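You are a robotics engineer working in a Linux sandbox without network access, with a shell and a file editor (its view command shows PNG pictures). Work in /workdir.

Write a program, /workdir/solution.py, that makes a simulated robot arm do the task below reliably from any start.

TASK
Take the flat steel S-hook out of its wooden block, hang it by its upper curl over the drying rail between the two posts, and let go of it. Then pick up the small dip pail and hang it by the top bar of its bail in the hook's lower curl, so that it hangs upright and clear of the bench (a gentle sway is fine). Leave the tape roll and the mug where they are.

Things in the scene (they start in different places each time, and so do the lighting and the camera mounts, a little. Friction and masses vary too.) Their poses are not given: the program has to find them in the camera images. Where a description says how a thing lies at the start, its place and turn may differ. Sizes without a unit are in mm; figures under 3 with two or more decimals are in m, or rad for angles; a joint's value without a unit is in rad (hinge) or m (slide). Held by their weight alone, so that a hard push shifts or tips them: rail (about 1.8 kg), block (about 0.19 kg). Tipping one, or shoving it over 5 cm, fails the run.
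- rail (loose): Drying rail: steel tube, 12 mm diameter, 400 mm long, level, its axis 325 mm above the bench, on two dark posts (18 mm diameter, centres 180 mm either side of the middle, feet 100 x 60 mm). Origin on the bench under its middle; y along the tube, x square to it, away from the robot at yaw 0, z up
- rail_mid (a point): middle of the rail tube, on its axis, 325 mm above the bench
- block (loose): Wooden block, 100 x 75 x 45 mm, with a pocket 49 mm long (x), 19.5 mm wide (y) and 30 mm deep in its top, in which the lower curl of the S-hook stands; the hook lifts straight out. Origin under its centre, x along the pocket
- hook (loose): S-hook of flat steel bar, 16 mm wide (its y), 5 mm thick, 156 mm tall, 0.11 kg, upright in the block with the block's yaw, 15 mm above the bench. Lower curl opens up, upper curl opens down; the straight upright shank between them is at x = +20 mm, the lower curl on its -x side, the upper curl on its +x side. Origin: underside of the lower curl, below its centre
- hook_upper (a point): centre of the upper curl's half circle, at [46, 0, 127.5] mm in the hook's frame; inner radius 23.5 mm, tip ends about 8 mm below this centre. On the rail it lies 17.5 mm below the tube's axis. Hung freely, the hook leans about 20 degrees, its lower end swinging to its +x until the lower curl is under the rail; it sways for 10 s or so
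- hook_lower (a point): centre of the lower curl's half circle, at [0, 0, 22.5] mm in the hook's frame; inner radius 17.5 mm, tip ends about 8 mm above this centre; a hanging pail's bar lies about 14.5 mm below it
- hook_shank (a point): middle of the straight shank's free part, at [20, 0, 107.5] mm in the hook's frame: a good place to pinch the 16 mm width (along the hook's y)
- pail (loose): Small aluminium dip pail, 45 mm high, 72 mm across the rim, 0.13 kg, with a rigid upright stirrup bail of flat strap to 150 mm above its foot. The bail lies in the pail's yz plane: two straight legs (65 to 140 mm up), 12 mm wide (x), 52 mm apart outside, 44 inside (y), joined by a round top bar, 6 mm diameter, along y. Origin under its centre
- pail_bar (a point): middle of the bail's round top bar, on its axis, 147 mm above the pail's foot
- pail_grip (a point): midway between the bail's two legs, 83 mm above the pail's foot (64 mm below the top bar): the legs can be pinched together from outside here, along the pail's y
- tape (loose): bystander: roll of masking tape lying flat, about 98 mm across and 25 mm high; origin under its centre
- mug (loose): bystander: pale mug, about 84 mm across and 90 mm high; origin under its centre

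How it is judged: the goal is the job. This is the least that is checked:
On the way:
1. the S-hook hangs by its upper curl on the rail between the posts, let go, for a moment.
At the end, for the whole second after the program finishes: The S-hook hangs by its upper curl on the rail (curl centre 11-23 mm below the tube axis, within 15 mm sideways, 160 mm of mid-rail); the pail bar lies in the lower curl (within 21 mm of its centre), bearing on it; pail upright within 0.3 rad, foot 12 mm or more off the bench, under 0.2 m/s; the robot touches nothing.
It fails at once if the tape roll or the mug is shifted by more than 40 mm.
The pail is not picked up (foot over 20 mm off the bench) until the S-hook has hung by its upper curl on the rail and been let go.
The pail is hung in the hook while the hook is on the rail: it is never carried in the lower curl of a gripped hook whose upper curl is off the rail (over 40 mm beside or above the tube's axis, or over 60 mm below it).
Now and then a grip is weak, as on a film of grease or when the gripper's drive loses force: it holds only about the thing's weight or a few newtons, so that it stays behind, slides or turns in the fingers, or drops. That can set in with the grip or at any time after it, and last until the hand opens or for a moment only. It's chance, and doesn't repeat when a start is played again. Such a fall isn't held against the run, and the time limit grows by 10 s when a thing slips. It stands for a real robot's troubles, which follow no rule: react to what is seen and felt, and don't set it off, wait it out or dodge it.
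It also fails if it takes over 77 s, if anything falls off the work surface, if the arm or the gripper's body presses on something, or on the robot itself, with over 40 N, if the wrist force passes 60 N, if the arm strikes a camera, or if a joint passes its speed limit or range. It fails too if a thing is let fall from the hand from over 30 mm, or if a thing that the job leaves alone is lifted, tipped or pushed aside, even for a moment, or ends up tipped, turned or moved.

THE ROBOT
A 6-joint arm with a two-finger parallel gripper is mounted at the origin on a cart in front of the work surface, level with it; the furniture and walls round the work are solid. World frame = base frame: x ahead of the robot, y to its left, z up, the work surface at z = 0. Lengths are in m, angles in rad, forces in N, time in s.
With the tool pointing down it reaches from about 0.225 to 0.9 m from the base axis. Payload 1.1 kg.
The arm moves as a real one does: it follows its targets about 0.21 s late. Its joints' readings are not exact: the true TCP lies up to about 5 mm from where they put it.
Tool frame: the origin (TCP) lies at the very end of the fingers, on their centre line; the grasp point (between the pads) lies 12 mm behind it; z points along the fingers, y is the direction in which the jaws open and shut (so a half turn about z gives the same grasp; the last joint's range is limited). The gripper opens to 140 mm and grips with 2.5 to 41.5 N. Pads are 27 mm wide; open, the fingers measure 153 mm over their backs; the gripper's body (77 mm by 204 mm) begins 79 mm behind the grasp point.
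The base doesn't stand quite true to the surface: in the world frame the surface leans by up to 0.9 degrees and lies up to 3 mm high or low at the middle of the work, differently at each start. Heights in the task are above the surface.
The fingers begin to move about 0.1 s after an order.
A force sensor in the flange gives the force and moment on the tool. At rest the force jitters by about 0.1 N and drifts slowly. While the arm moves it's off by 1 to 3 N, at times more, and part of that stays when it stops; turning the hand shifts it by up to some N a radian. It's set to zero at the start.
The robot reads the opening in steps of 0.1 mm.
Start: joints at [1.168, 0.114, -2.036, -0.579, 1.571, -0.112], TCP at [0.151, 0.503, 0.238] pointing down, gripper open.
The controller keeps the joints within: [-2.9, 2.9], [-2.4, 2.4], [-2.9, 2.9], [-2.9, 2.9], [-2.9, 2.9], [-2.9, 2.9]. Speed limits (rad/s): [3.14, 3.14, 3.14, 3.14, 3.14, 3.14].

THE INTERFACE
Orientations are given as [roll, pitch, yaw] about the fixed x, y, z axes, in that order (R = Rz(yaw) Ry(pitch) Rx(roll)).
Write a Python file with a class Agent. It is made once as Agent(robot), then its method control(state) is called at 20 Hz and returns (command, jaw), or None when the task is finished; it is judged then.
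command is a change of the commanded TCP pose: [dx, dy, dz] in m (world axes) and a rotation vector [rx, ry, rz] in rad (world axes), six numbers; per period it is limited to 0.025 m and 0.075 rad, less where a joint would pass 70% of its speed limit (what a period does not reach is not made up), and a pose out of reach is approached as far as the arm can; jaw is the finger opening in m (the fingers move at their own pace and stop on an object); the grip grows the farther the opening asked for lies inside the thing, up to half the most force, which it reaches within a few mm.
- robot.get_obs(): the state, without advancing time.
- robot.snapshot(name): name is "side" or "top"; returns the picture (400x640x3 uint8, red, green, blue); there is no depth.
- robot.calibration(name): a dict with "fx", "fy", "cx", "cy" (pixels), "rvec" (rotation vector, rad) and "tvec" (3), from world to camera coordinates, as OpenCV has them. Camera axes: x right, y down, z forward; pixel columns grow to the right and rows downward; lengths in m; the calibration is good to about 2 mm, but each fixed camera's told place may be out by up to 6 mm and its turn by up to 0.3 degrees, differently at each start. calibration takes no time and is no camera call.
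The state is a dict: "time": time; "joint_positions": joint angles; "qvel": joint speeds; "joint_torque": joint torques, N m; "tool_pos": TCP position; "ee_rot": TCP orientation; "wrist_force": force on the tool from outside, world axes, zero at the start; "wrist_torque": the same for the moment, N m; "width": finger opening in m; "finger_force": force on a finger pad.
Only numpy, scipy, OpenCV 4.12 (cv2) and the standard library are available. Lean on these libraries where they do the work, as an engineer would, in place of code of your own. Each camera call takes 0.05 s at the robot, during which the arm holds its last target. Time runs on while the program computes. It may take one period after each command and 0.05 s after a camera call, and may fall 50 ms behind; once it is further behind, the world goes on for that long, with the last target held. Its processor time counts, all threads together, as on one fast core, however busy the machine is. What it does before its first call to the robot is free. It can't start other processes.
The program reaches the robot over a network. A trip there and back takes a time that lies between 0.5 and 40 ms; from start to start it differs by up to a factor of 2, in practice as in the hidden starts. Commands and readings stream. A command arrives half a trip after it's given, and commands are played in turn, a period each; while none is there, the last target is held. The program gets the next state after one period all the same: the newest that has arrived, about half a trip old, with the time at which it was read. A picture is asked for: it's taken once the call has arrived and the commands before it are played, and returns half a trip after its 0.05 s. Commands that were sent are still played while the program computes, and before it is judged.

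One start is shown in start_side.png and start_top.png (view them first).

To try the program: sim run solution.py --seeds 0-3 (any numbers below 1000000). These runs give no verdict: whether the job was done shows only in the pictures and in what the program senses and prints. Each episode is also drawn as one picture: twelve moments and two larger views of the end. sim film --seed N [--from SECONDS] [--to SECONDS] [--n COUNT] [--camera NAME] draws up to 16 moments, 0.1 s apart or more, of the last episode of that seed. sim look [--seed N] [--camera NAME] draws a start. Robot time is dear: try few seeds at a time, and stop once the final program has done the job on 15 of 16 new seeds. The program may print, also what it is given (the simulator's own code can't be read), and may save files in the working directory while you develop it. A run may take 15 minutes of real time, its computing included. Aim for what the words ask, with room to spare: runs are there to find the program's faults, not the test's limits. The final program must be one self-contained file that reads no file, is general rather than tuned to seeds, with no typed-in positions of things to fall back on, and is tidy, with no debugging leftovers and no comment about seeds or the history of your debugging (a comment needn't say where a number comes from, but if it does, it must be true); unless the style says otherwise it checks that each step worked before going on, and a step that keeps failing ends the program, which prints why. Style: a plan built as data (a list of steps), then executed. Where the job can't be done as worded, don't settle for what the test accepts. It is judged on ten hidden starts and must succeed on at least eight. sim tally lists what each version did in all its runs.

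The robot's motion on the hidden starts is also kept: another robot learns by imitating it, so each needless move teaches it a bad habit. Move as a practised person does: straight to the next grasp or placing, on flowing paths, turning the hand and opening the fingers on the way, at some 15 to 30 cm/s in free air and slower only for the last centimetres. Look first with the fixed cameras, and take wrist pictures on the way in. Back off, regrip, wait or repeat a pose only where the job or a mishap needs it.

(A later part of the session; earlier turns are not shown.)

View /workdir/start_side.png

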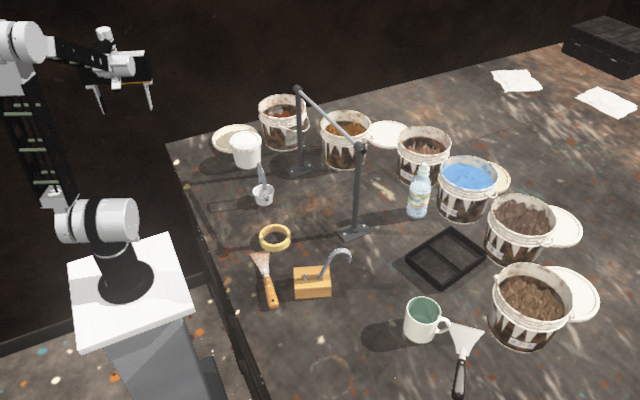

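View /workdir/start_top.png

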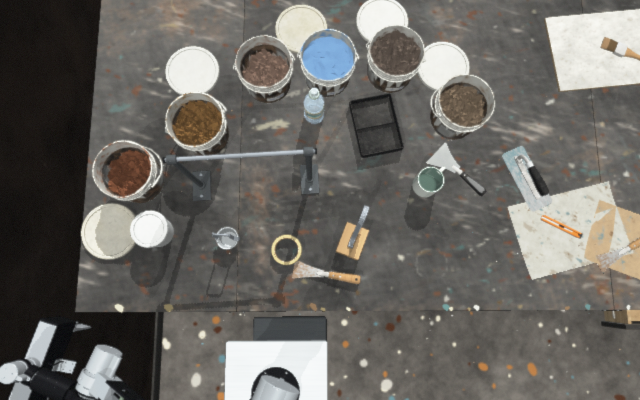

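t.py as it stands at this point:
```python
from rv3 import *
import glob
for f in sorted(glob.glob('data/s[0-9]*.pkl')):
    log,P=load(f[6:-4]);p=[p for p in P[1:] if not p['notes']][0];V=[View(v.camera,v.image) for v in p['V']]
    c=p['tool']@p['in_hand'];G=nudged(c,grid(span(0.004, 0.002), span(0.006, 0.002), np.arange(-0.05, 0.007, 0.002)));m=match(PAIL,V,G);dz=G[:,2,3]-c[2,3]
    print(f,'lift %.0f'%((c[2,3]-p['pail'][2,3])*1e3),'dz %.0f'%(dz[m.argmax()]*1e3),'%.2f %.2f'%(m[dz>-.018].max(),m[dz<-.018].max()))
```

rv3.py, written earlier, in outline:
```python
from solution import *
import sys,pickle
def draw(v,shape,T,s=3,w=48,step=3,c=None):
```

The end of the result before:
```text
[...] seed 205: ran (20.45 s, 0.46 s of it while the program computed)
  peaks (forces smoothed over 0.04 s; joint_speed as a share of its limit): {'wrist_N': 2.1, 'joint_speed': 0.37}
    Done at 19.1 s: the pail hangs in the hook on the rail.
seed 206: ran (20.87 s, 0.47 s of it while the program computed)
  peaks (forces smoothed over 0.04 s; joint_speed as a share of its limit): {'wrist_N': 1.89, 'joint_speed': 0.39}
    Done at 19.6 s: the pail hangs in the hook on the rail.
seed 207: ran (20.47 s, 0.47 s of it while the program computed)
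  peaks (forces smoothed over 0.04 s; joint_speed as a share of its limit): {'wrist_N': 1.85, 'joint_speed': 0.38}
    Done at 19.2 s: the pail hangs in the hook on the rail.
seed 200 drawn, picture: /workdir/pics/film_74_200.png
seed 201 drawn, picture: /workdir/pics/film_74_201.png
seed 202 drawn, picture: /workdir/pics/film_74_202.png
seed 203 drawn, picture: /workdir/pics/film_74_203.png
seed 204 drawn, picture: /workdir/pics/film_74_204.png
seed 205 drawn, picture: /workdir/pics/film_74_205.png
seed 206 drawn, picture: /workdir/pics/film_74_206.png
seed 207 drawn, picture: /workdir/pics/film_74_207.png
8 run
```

```bash
cd /workdir; cat solution.py devtail.py > dev.py; sim run dev.py --seeds 203-203 | tee o.txt; f=$(grep -o 's[0-9]*.pkl' o.txt); cat > t.py <<E
import pickle,numpy as np,cv2,glob
for f in ('$f','s6893.pkl'):
  log,_=pickle.load(open('data/'+f,'rb'));F=np.array([s['wrist_force'] for s,_,_ in log]);print(f)
  for i in range(3,len(F)):
    if np.linalg.norm(F[i]-F[i-2])>2.6: s=log[i][0];print(round(s['time'],2),np.round(F[i]-F[i-2],1),np.round(s['tool_pos'],3),s['width'],log[i][2])
ims=[cv2.imread(f) for f in sorted(glob.glob('pics/film_74_*.png'))]
ims=[cv2.resize(np.hstack([i[800:1000,200:420],i[780:1060,830:1050][40:240]]),None,fx=2,fy=2,interpolation=cv2.INTER_CUBIC) for i in ims]
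cv2.imwrite('z.png',np.vstack([np.hstack(ims[i:i+2]) for i in range(0,8,2)]))
E
python3 t.py
```

View /workdir/z.png

```text
seed 203: ran (20.4 s, 0.5 s of it while the program computed)
  peaks (forces smoothed over 0.04 s; joint_speed as a share of its limit): {'wrist_N': 6.28, 'joint_speed': 0.4}
  printed:
    0.2 standing_hook q1.07 
    7.7 held q0.75 [4.3 9.  3.6] 1.6 curl [-82.6   9.1  17.8] lean -23.5
    9.4 held q0.72 [ 0.9  0.7 -0.3] -0.1 curl [  0.7   1.1 -14.7] lean -25.5
    9.9 hanging_hook q0.84 curl [ -0.    1.4 -14.9] lean -23.2
    16.0 hanging_hook q1.04 curl [  0.3   1.6 -15.5] lean -24.3
    16.0 held q0.45 [-1.6  1.5 -1.2] 0.4 bar [-79.7   3.7  19. ]
    17.6 held q0.42 [ 1.6  3.6 -2.1] -0.2 bar [  1.4   4.2 -16.2]
    17.6 hanging_hook q0.87 curl [  0.5   1.6 -15.4] lean -24.4
    19.0 hanging_hook q0.88 curl [  0.5   1.7 -15.5] lean -24.0
    19.0 hanging_pail q0.59 bar [  0.    1.8 -17.4] tilt 1.1
    Done at 19.1 s: the pail hangs in the hook on the rail.
    /workdir/data/s3304.pkl weak samples 3
seed 203 drawn, picture: /workdir/pics/film_75_203.png
1 run
s3304.pkl
1.48 [-0.8  1.9 -2.8] [0.234 0.32  0.226] 0.064944 0.065
3.73 [ 2.3 -1.4 -0.5] [ 0.48  -0.229  0.186] 0.064944 0.065
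5.33 [ 2.3 -0.2  1.6] [ 0.54  -0.287  0.076] 0.01584 0.0
5.58 [-0.6 -0.7 -2.9] [ 0.54  -0.287  0.077] 0.01584 0.0
6.48 [ 0.7 -1.5 -2. ] [ 0.561 -0.234  0.216] 0.01584 0.0
9.24 [-0.4 -0.4  3. ] [ 0.709 -0.071  0.253] 0.01584 0.0
9.29 [-0.9  0.3  2.5] [ 0.71  -0.071  0.253] 0.01584 0.0
9.55 [-1.5 -0.4  4.8] [ 0.71  -0.071  0.253] 0.01584 0.065
9.6 [-0.9 -0.4  3.7] [ 0.71  -0.071  0.253] 0.01584 0.065
9.65 [ 1.9  1.  -6.3] [ 0.71  -0.071  0.252] 0.019296 0.065
9.7 [ 1.9  0.8 -6.3] [ 0.711 -0.071  0.251] 0.027648 0.065
13.67 [ 0.5  0.1 -3. ] [0.524 0.203 0.085] 0.051840000000000004 0.0
15.33 [ 0.8  2.5 -0.7] [0.6   0.022 0.155] 0.051840000000000004 0.0
s6893.pkl
1.37 [ 2.9 -1.4  1.1] [0.214 0.341 0.231] 0.064944 0.065
6.07 [ 1.5 -0.3 -3.2] [ 0.549 -0.425  0.084] 0.015696 0.0
7.77 [-2.2  0.7  1.4] [ 0.541 -0.16   0.274] 0.015696 0.0
14.54 [ 0.8  0.3 -4.9] [0.511 0.204 0.084] 0.051840000000000004 0.0
16.42 [ 2.  -2.  -0.7] [ 0.581 -0.036  0.149] 0.051840000000000004 0.0
18.26 [-0.2  0.   3. ] [ 0.65  -0.066  0.119] 0.051840000000000004 0.0
18.31 [ 0.  -0.1  4. ] [ 0.651 -0.066  0.119] 0.051840000000000004 0.0
18.56 [-0.5 -0.   4.2] [ 0.651 -0.066  0.119] 0.051840000000000004 0.095
18.61 [-0.6  0.2  3.2] [ 0.651 -0.066  0.119] 0.051840000000000004 0.095
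18.66 [ 1.  -0.3 -5.3] [ 0.651 -0.066  0.118] 0.05544 0.095
18.71 [ 1.1 -0.1 -5.3] [ 0.651 -0.066  0.117] 0.063792 0.095
```

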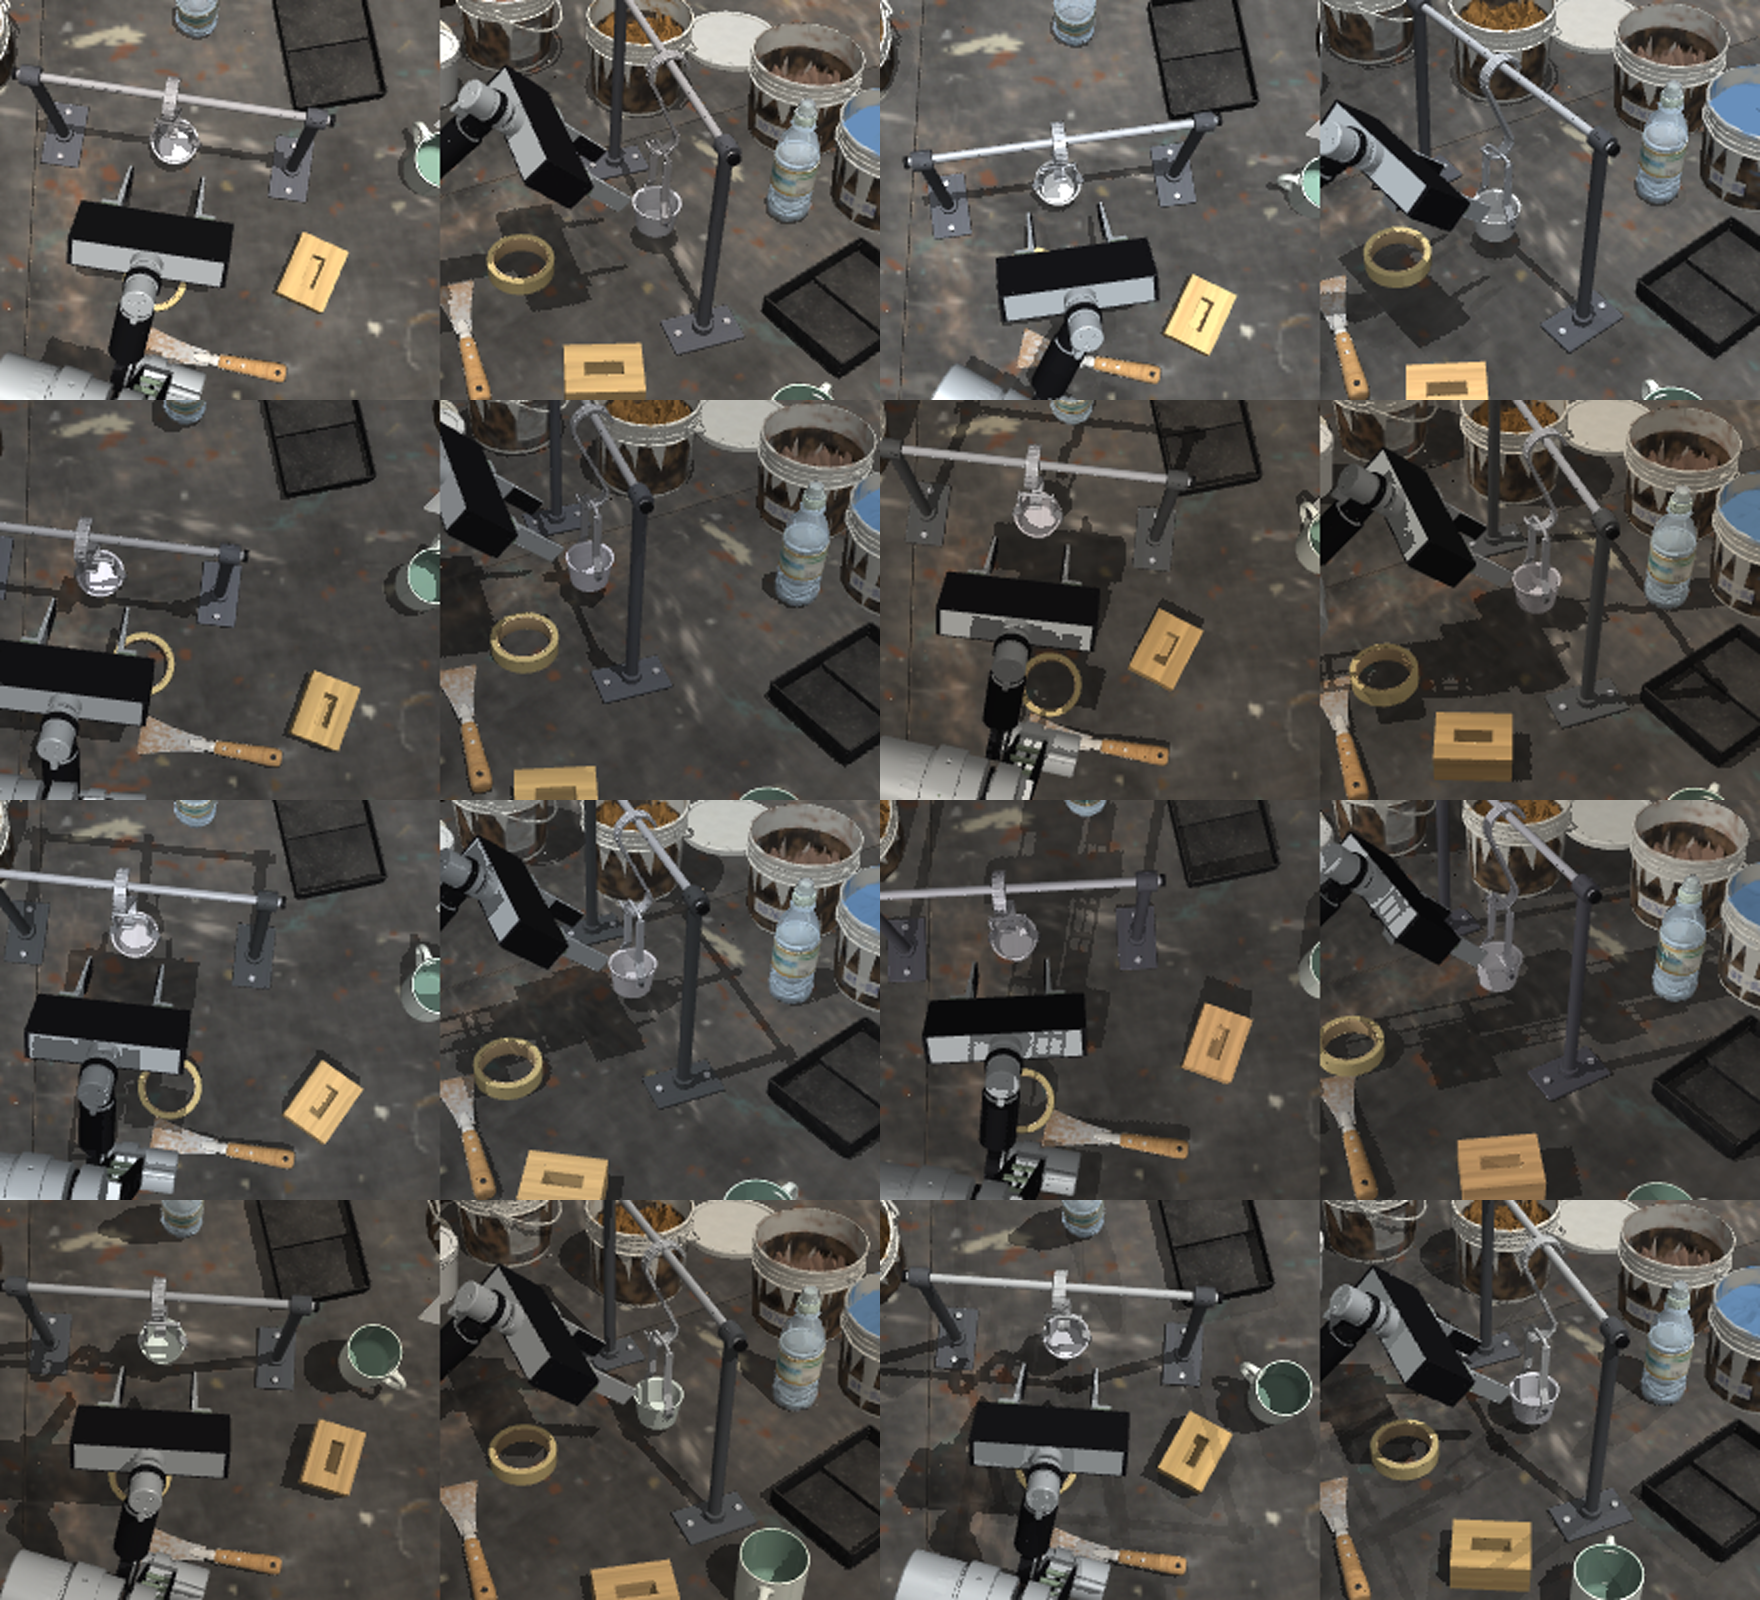

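```bash
cd /workdir; sim run solution.py --seeds 208-215 | tee o.txt | grep -v -e printed -e drawn; cat > t.py <<'E'
import numpy as np,cv2,re
ims=[cv2.imread(f) for f in re.findall(r'/workdir/pics/\S+png',open('o.txt').read())]
ims=[cv2.resize(np.hstack([i[800:1000,200:420],i[820:1020,830:1050]]),None,fx=2,fy=2,interpolation=cv2.INTER_CUBIC) for i in ims]
cv2.imwrite('z.png',np.vstack([np.hstack(ims[i:i+2]) for i in range(0,8,2)]))
E
python3 t.py; sim tally
```

View /workdir/z.png

```text
seed 208: ran (20.41 s, 0.5 s of it while the program computed)
  peaks (forces smoothed over 0.04 s; joint_speed as a share of its limit): {'wrist_N': 2.15, 'joint_speed': 0.43}
    Done at 19.1 s: the pail hangs in the hook on the rail.
seed 209: ran (20.15 s, 0.51 s of it while the program computed)
  peaks (forces smoothed over 0.04 s; joint_speed as a share of its limit): {'wrist_N': 2.1, 'joint_speed': 0.43}
    Done at 18.8 s: the pail hangs in the hook on the rail.
seed 210: ran (20.98 s, 0.49 s of it while the program computed)
  peaks (forces smoothed over 0.04 s; joint_speed as a share of its limit): {'wrist_N': 2.24, 'joint_speed': 0.34}
    Done at 19.7 s: the pail hangs in the hook on the rail.
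seed 211: ran (21.09 s, 0.5 s of it while the program computed)
  peaks (forces smoothed over 0.04 s; joint_speed as a share of its limit): {'wrist_N': 1.97, 'joint_speed': 0.4}
    Done at 19.8 s: the pail hangs in the hook on the rail.
seed 212: ran (20.76 s, 0.47 s of it while the program computed)
  peaks (forces smoothed over 0.04 s; joint_speed as a share of its limit): {'wrist_N': 2.07, 'joint_speed': 0.35}
    Done at 19.4 s: the pail hangs in the hook on the rail.
seed 213: ran (20.32 s, 0.49 s of it while the program computed)
  peaks (forces smoothed over 0.04 s; joint_speed as a share of its limit): {'wrist_N': 2.08, 'joint_speed': 0.39}
    Done at 19.0 s: the pail hangs in the hook on the rail.
seed 214: ran (22.5 s, 0.54 s of it while the program computed)
  peaks (forces smoothed over 0.04 s; joint_speed as a share of its limit): {'wrist_N': 1.86, 'joint_speed': 0.42}
    Done at 21.2 s: the pail hangs in the hook on the rail.
seed 215: ran (20.28 s, 0.49 s of it while the program computed)
  peaks (forces smoothed over 0.04 s; joint_speed as a share of its limit): {'wrist_N': 6.63, 'joint_speed': 0.35}
    Done at 19.0 s: the pail hangs in the hook on the rail.
8 run
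versions 1-6: 55 runs
version 7, tA.py: 1 runs, on seeds 21; peak wrist force 3 N, highest fall 1 mm, largest shift of a thing to be left alone 14 mm
version 8, tB.py: 1 runs, on seeds 21; peak wrist force 2 N, highest fall 0 mm, largest shift of a thing to be left alone 6 mm
version 9, tC.py: 1 runs, on seeds 21; peak wrist force 2 N, highest fall 32 mm, largest shift of a thing to be left alone 6 mm
version 10, tD.py: 1 runs, on seeds 21; peak wrist force 2 N, highest fall 0 mm, largest shift of a thing to be left alone 6 mm
version 11, tA.py: 1 runs, on seeds 22; peak wrist force 2 N, highest fall 0 mm, largest shift of a thing to be left alone 0 mm
version 12, tB.py: 1 runs, on seeds 22; peak wrist force 2 N, highest fall 100 mm, largest shift of a thing to be left alone 1 mm
version 13, tC.py: 1 runs, on seeds 22; peak wrist force 2 N, highest fall 7 mm, largest shift of a thing to be left alone 1 mm
version 14, tA.py: 1 runs, on seeds 22; peak wrist force 2 N, highest fall 0 mm, largest shift of a thing to be left alone 0 mm
version 15, tB.py: 1 runs, on seeds 22; peak wrist force 3 N, highest fall 1 mm, largest shift of a thing to be left alone 0 mm
version 16, tA.py: 2 runs, on seeds 22,25; peak wrist force 2 N, highest fall 1 mm, largest shift of a thing to be left alone 6 mm
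version 17, solution.py as it stands: 16 runs, on seeds 200-215; peak wrist force 7 N, highest fall 3 mm, largest shift of a thing to be left alone 12 mm
version 18, dev.py: 1 runs, on seeds 203; peak wrist force 6 N, highest fall 0 mm, largest shift of a thing to be left alone 10 mm
```

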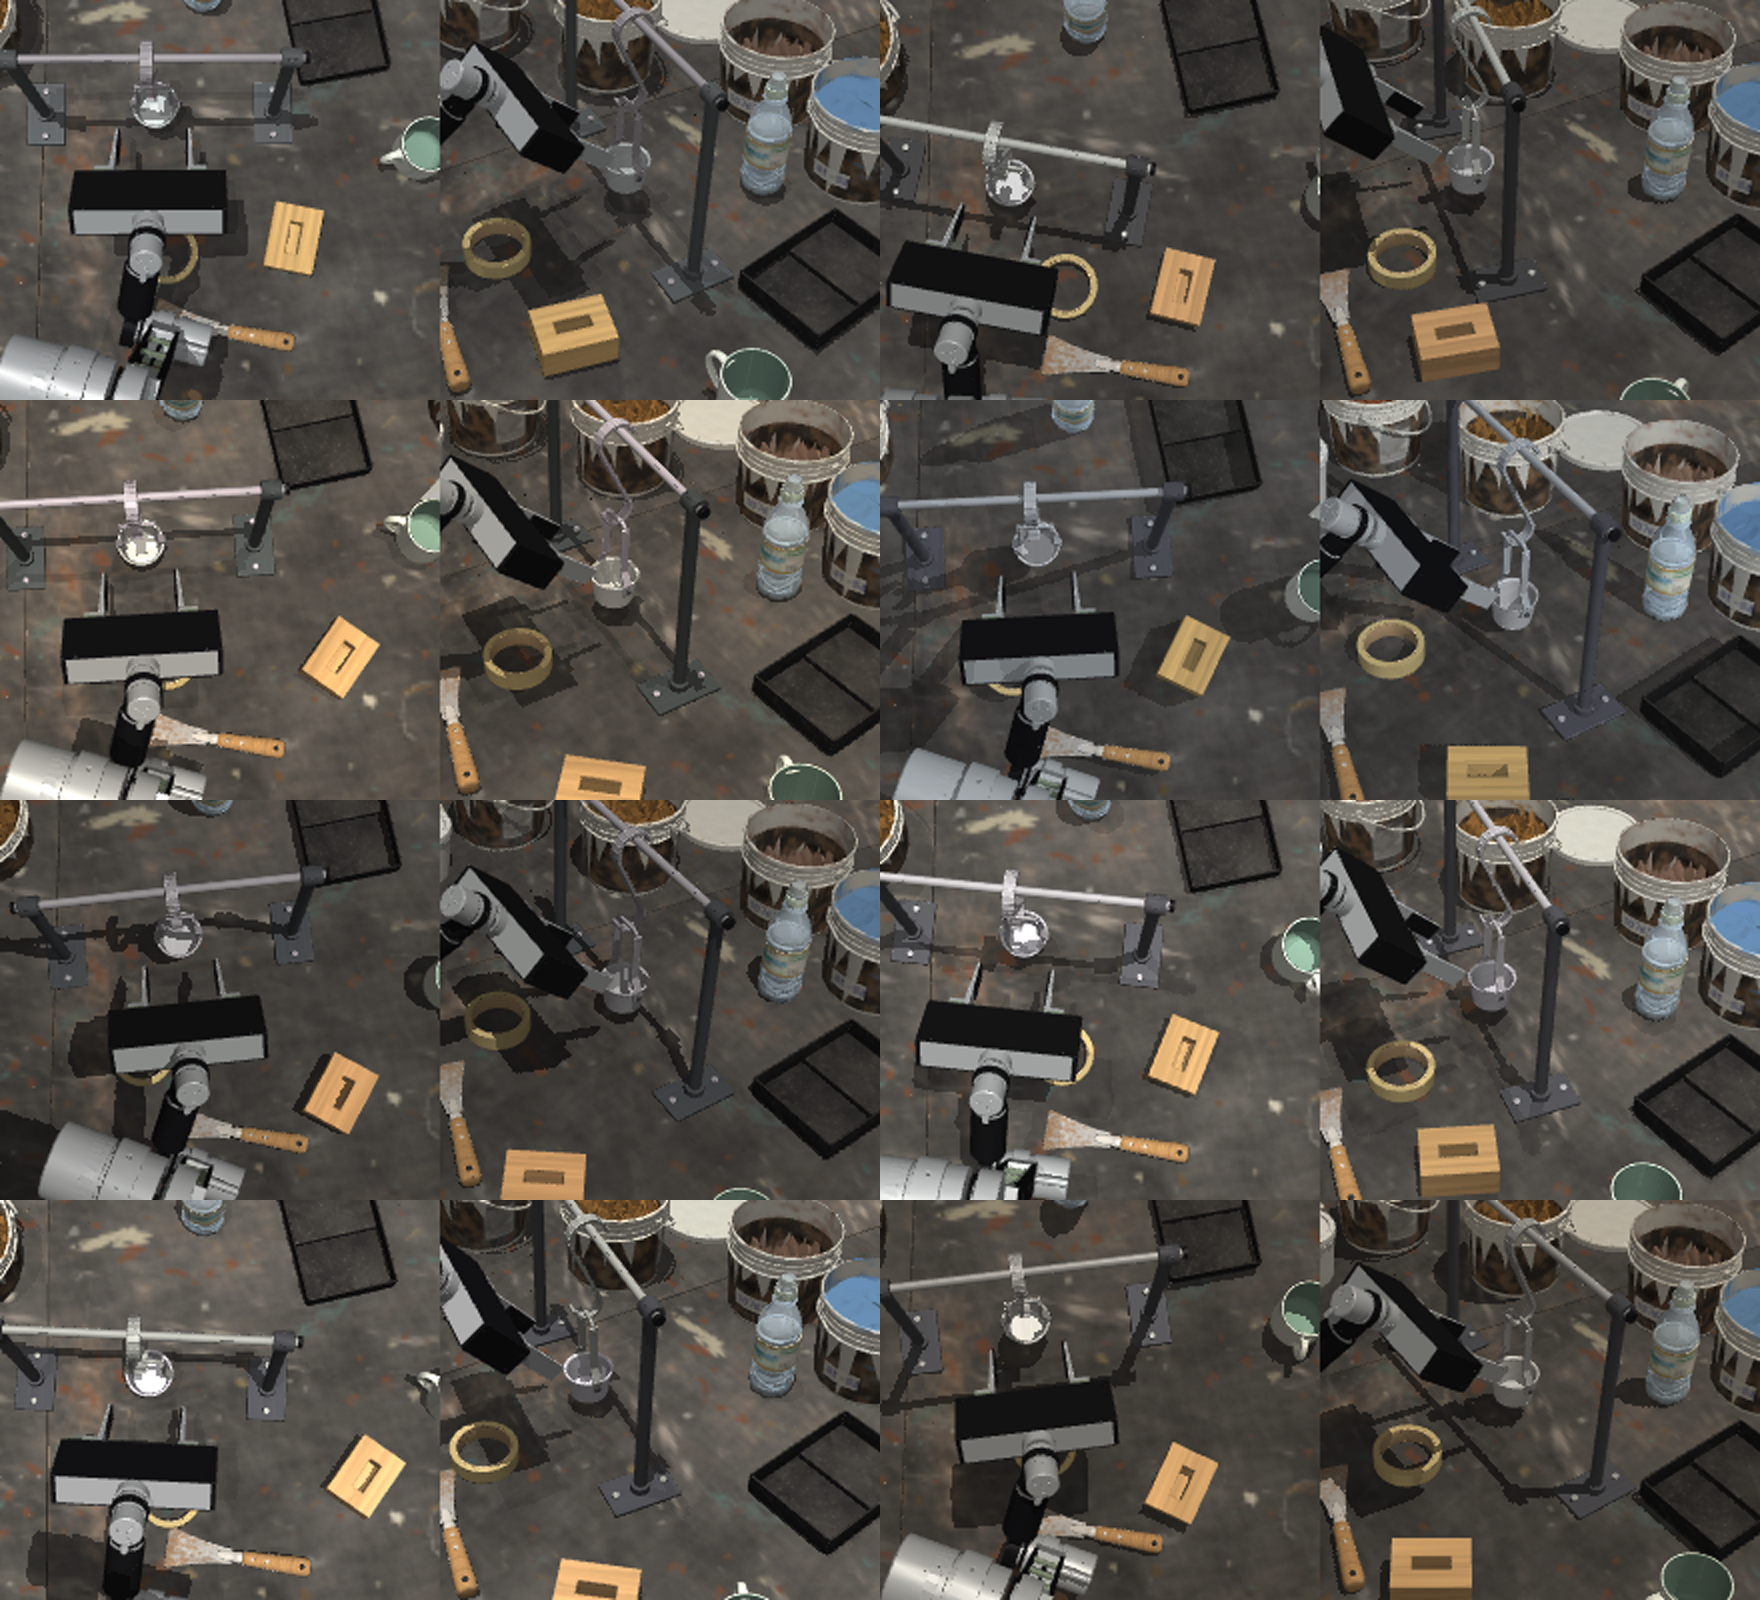

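```bash
cd /workdir; cat > t.py <<'E'
from rv3 import *
import glob
for f in sorted(glob.glob('data/s[0-9]*.pkl')):
    log,P=load(f[6:-4]);p=P[-1];o=[]
    for k in(0,1):
        a=fit_block(P[0]['V'][k],p['block']).pose;b=fit_block(p['V'][k],p['block']).pose;d=inv(a)@b;o.append(np.r_[d[:2,3]*1e3,heading(d)*57.3])
    V=[[View(v.camera,v.image) for v in q['V']] for q in(P[0],p)];a,b=[fit(RAIL,v,p['rail'],on_bench(.003,.01)).pose for v in V]
    print(f,'block',*o,'rail',(b-a)[:2,3]*1e3,'hook y in hand %.1f'%(at(inv(P[1]['tool'])@P[1]['notes'][0][2],HOOK_GRIP)[1]*1e3))
log,P=load(3304)
cv2.imwrite('z.png',cv2.resize(np.vstack([cv2.absdiff(P[0]['ims'][k],P[-1]['ims'][k])[80:360,150:500,::-1] for k in (0,1)])*2,None,fx=2,fy=2))
E
python3 t.py
(cat solution.py; cat <<'E'
import pickle
Base=Agent
class Agent(Base):
    def move(s,*legs,**k):
        if s.in_hand is None:
            poses=trajectory(s.target,legs)
            for i,g in enumerate(poses):
                yield from s.command(reachable(g))
                if i==len(poses)-13:
                    im=s.robot.snapshot('top');s.state=s.robot.get_obs();s.rec=dict(im=im,tool=s.tool,cam=s.cameras[0].__dict__,start=s.start_images[0],q=s.state['qvel'],hook=s.hook)
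        else: yield from super().move(*legs,**k)
    def hang_hook(s):
        yield from s.settle(); s.measure_held(HOOK,s.look(),.9); s.rec['y']=at(s.in_hand,HOOK_GRIP)[1]; print(s.rec['y'])
        pickle.dump(s.rec,open('/workdir/data/b%d.pkl'%(int(s.rec['im'].sum())%10000),'wb'))
        raise Setback('end')
E
) > tA.py; sim run tA.py --seeds 203,22,20,25,11,7 | grep -e '^ *-\?0\.'
cat > t2.py <<'E'
from rv3 import *
import glob
ims=[]
for f in sorted(glob.glob('data/b*.pkl')):
    r=pickle.load(open(f,'rb'));C=Camera.__new__(Camera);C.__dict__=r['cam']
    c=C.project(at(r['tool'],(0,0,-.15))).astype(int);w=55;s=5
    im=cv2.resize(r['im'][c[1]-w:c[1]+w,c[0]-w:c[0]+w,::-1],None,fx=s,fy=s,interpolation=cv2.INTER_CUBIC)
    for z,col in((-.091,(0,255,0)),(-.17,(0,0,255))):
      for p in C.project(at(r['tool'],[(x,y+r['y'],z) for x in(-.0385,.0385) for y in(-.102,.102)])): cv2.circle(im,tuple(((p-c+w+.5)*s).astype(int).tolist()),3,col,-1)
    ims.append(im)
cv2.imwrite('z2.png',np.vstack([np.hstack(ims[:3]),np.hstack(ims[3:])]))
E
python3 t2.py
```

View /workdir/z.png

View /workdir/z2.png

```text
data/s1358.pkl block [ 0.6 -0.3  0.1] [ 0.5  0.  -0.2] rail [-0.1 -0.2] hook y in hand -7.1
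data/s2986.pkl block [ 0.4 -0.6 -0.3] [ 0.5 -0.6  0.3] rail [-0.1 -0.1] hook y in hand -3.5
data/s3304.pkl block [  1.7 -10.3   0.5] [  0.8 -10.2  -0.9] rail [-0.1  0.1] hook y in hand -7.9
data/s3680.pkl block [ 0.6 -5.5 -0.6] [ 1.  -5.3 -0.8] rail [0.  0.2] hook y in hand -5.5
data/s4219.pkl block [ 0.1 -0.1 -0.2] [ 0.2 -0.4 -0.3] rail [0.1 0.1] hook y in hand -1.6
data/s5639.pkl block [ 1.4 -0.6  0.8] [0.3 0.2 1.2] rail [ 0.  -0.1] hook y in hand -0.9
data/s6893.pkl block [ 0.7  0.2 -0. ] [0.6 0.  0.2] rail [ 0.1 -0.1] hook y in hand -0.6
data/s8244.pkl block [ 0.5 -5.5 -2.4] [ 1.1 -5.2 -1.5] rail [-0.1 -0.2] hook y in hand -4.2
data/s8594.pkl block [ 0.7 -0.5 -0.4] [ 0.9 -0.8 -0.1] rail [-0.1 -0.2] hook y in hand -3.1
    -0.007892845350415081
    -0.0009411699217666365
    -0.0011823886818384454
    -0.013596053687312325
    -0.002261903828444283
    -0.0038416839273724256
```

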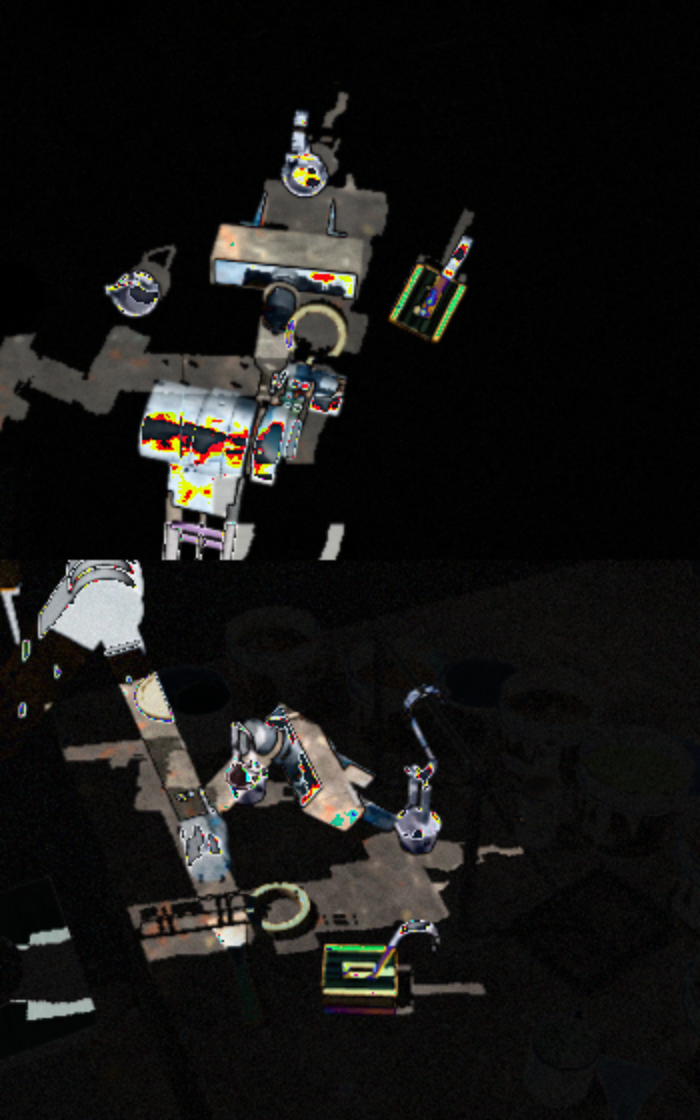

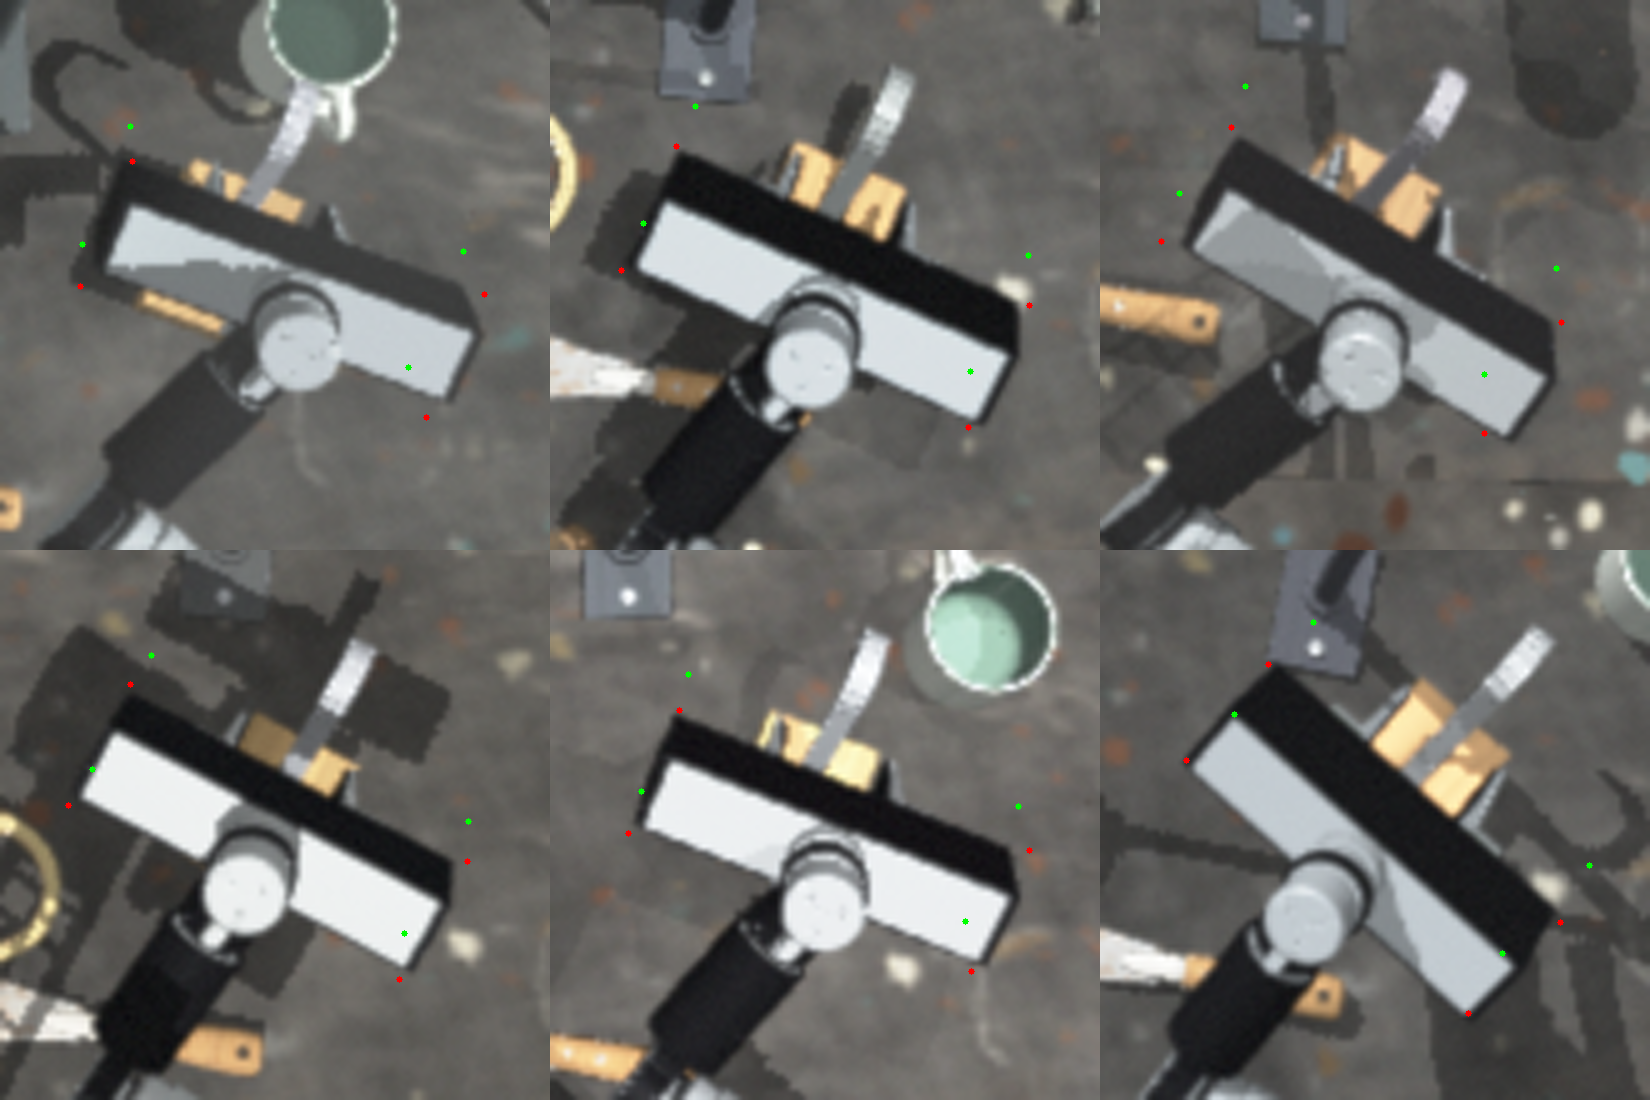

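```bash
cd /workdir; cat > t.py <<'E'
from rv3 import *
import glob
from scipy.optimize import minimize
def plate(L,W,z):
    return np.vstack([stroke([(-W/2+6,0,z),(W/2-6,0,z)],10,L,1,Y,shade=2.),*(stroke([(0,s*40,z),(0,s*90,z)],5,W,1,X) for s in(-1,1))])
S=[]
for f in sorted(glob.glob('data/s[0-9]*.pkl')):
    log,P=load(f[6:-4])
    for p in (P[5],P[-1])[:1]: S.append(([View(v.camera,v.image) for v in p['V']],p['tool']))
B=[]
for f in sorted(glob.glob('data/b*.pkl')):
    r=pickle.load(open(f,'rb'));C=Camera.__new__(Camera);C.__dict__=r['cam'];B.append(([View(C,r['im'])],r['tool'],r))
def go(sh,V,T): 
    F=search(sh,V,nudged(T,grid(span(.015,.003),span(.018,.003),span(.009,.003) if len(V)>1 else (0,))),[.002,.002,.002*(len(V)>1),0,0,.01],rounds=5);return F.quality,(inv(T)@F.pose)[:3,3]*1e3
for L in(190,194,198,202):
  for W in(38,42,46): print(L,W,'%.2f'%np.mean([go(plate(L,W,-165),V,T)[0] for V,T,_ in B]),'%.2f'%np.mean([go(plate(L,W,-165),V,T)[0] for V,T in S]))
sh=plate(196,42,-165)
for V,T in S: print(*go(sh,V,T))
for V,T,r in B: print(*go(sh,V,T),'held %.1f'%(r['y']*1e3),'hook in tool %.1f'%(at(inv(T)@r['hook'],HOOK_GRIP)[1]*1e3),np.abs(r['q']).max().round(2))
E
python3 t.py
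```

```text
190 38 1.12 1.11
190 42 1.18 1.09
190 46 0.99 0.99
194 38 1.71 1.24
194 42 1.76 1.24
194 46 1.57 1.14
198 38 2.20 1.15
198 42 2.25 1.13
198 46 2.06 1.05
202 38 2.08 0.94
202 42 2.14 0.92
202 46 1.93 0.85
1.190010666847229 [-14.1  -5.6 -13.7]
1.24362313747406 [ -8.7  -5.6 -14.6]
1.1929502487182617 [ -9.   -9.2 -12.1]
1.1953809261322021 [ -9.1  -7.4 -16.7]
1.1395366191864014 [-14.3  -3.2 -10.8]
1.157881736755371 [-12.8  -3.8 -11.1]
1.3419830799102783 [-11.7  -1.6 -13. ]
1.1333518028259277 [-13.5  -9.  -13.7]
1.1418211460113525 [-14.4  -6.4 -13. ]
1.8934075832366943 [-5.1  6.1 -0. ] held -1.2 hook in tool -0.5 0.37
2.084542989730835 [-14.4   1.3   0. ] held -3.8 hook in tool -0.3 0.48
2.1397006511688232 [-14.7   0.9   0. ] held -13.6 hook in tool -0.2 0.48
2.110273838043213 [-11.2  -5.9   0. ] held -7.9 hook in tool -0.3 0.44
2.110795021057129 [-11.9   3.6  -0. ] held -0.9 hook in tool -0.6 0.39
2.0052082538604736 [-21.4   1.    0. ] held -2.3 hook in tool 0.6 0.43
```

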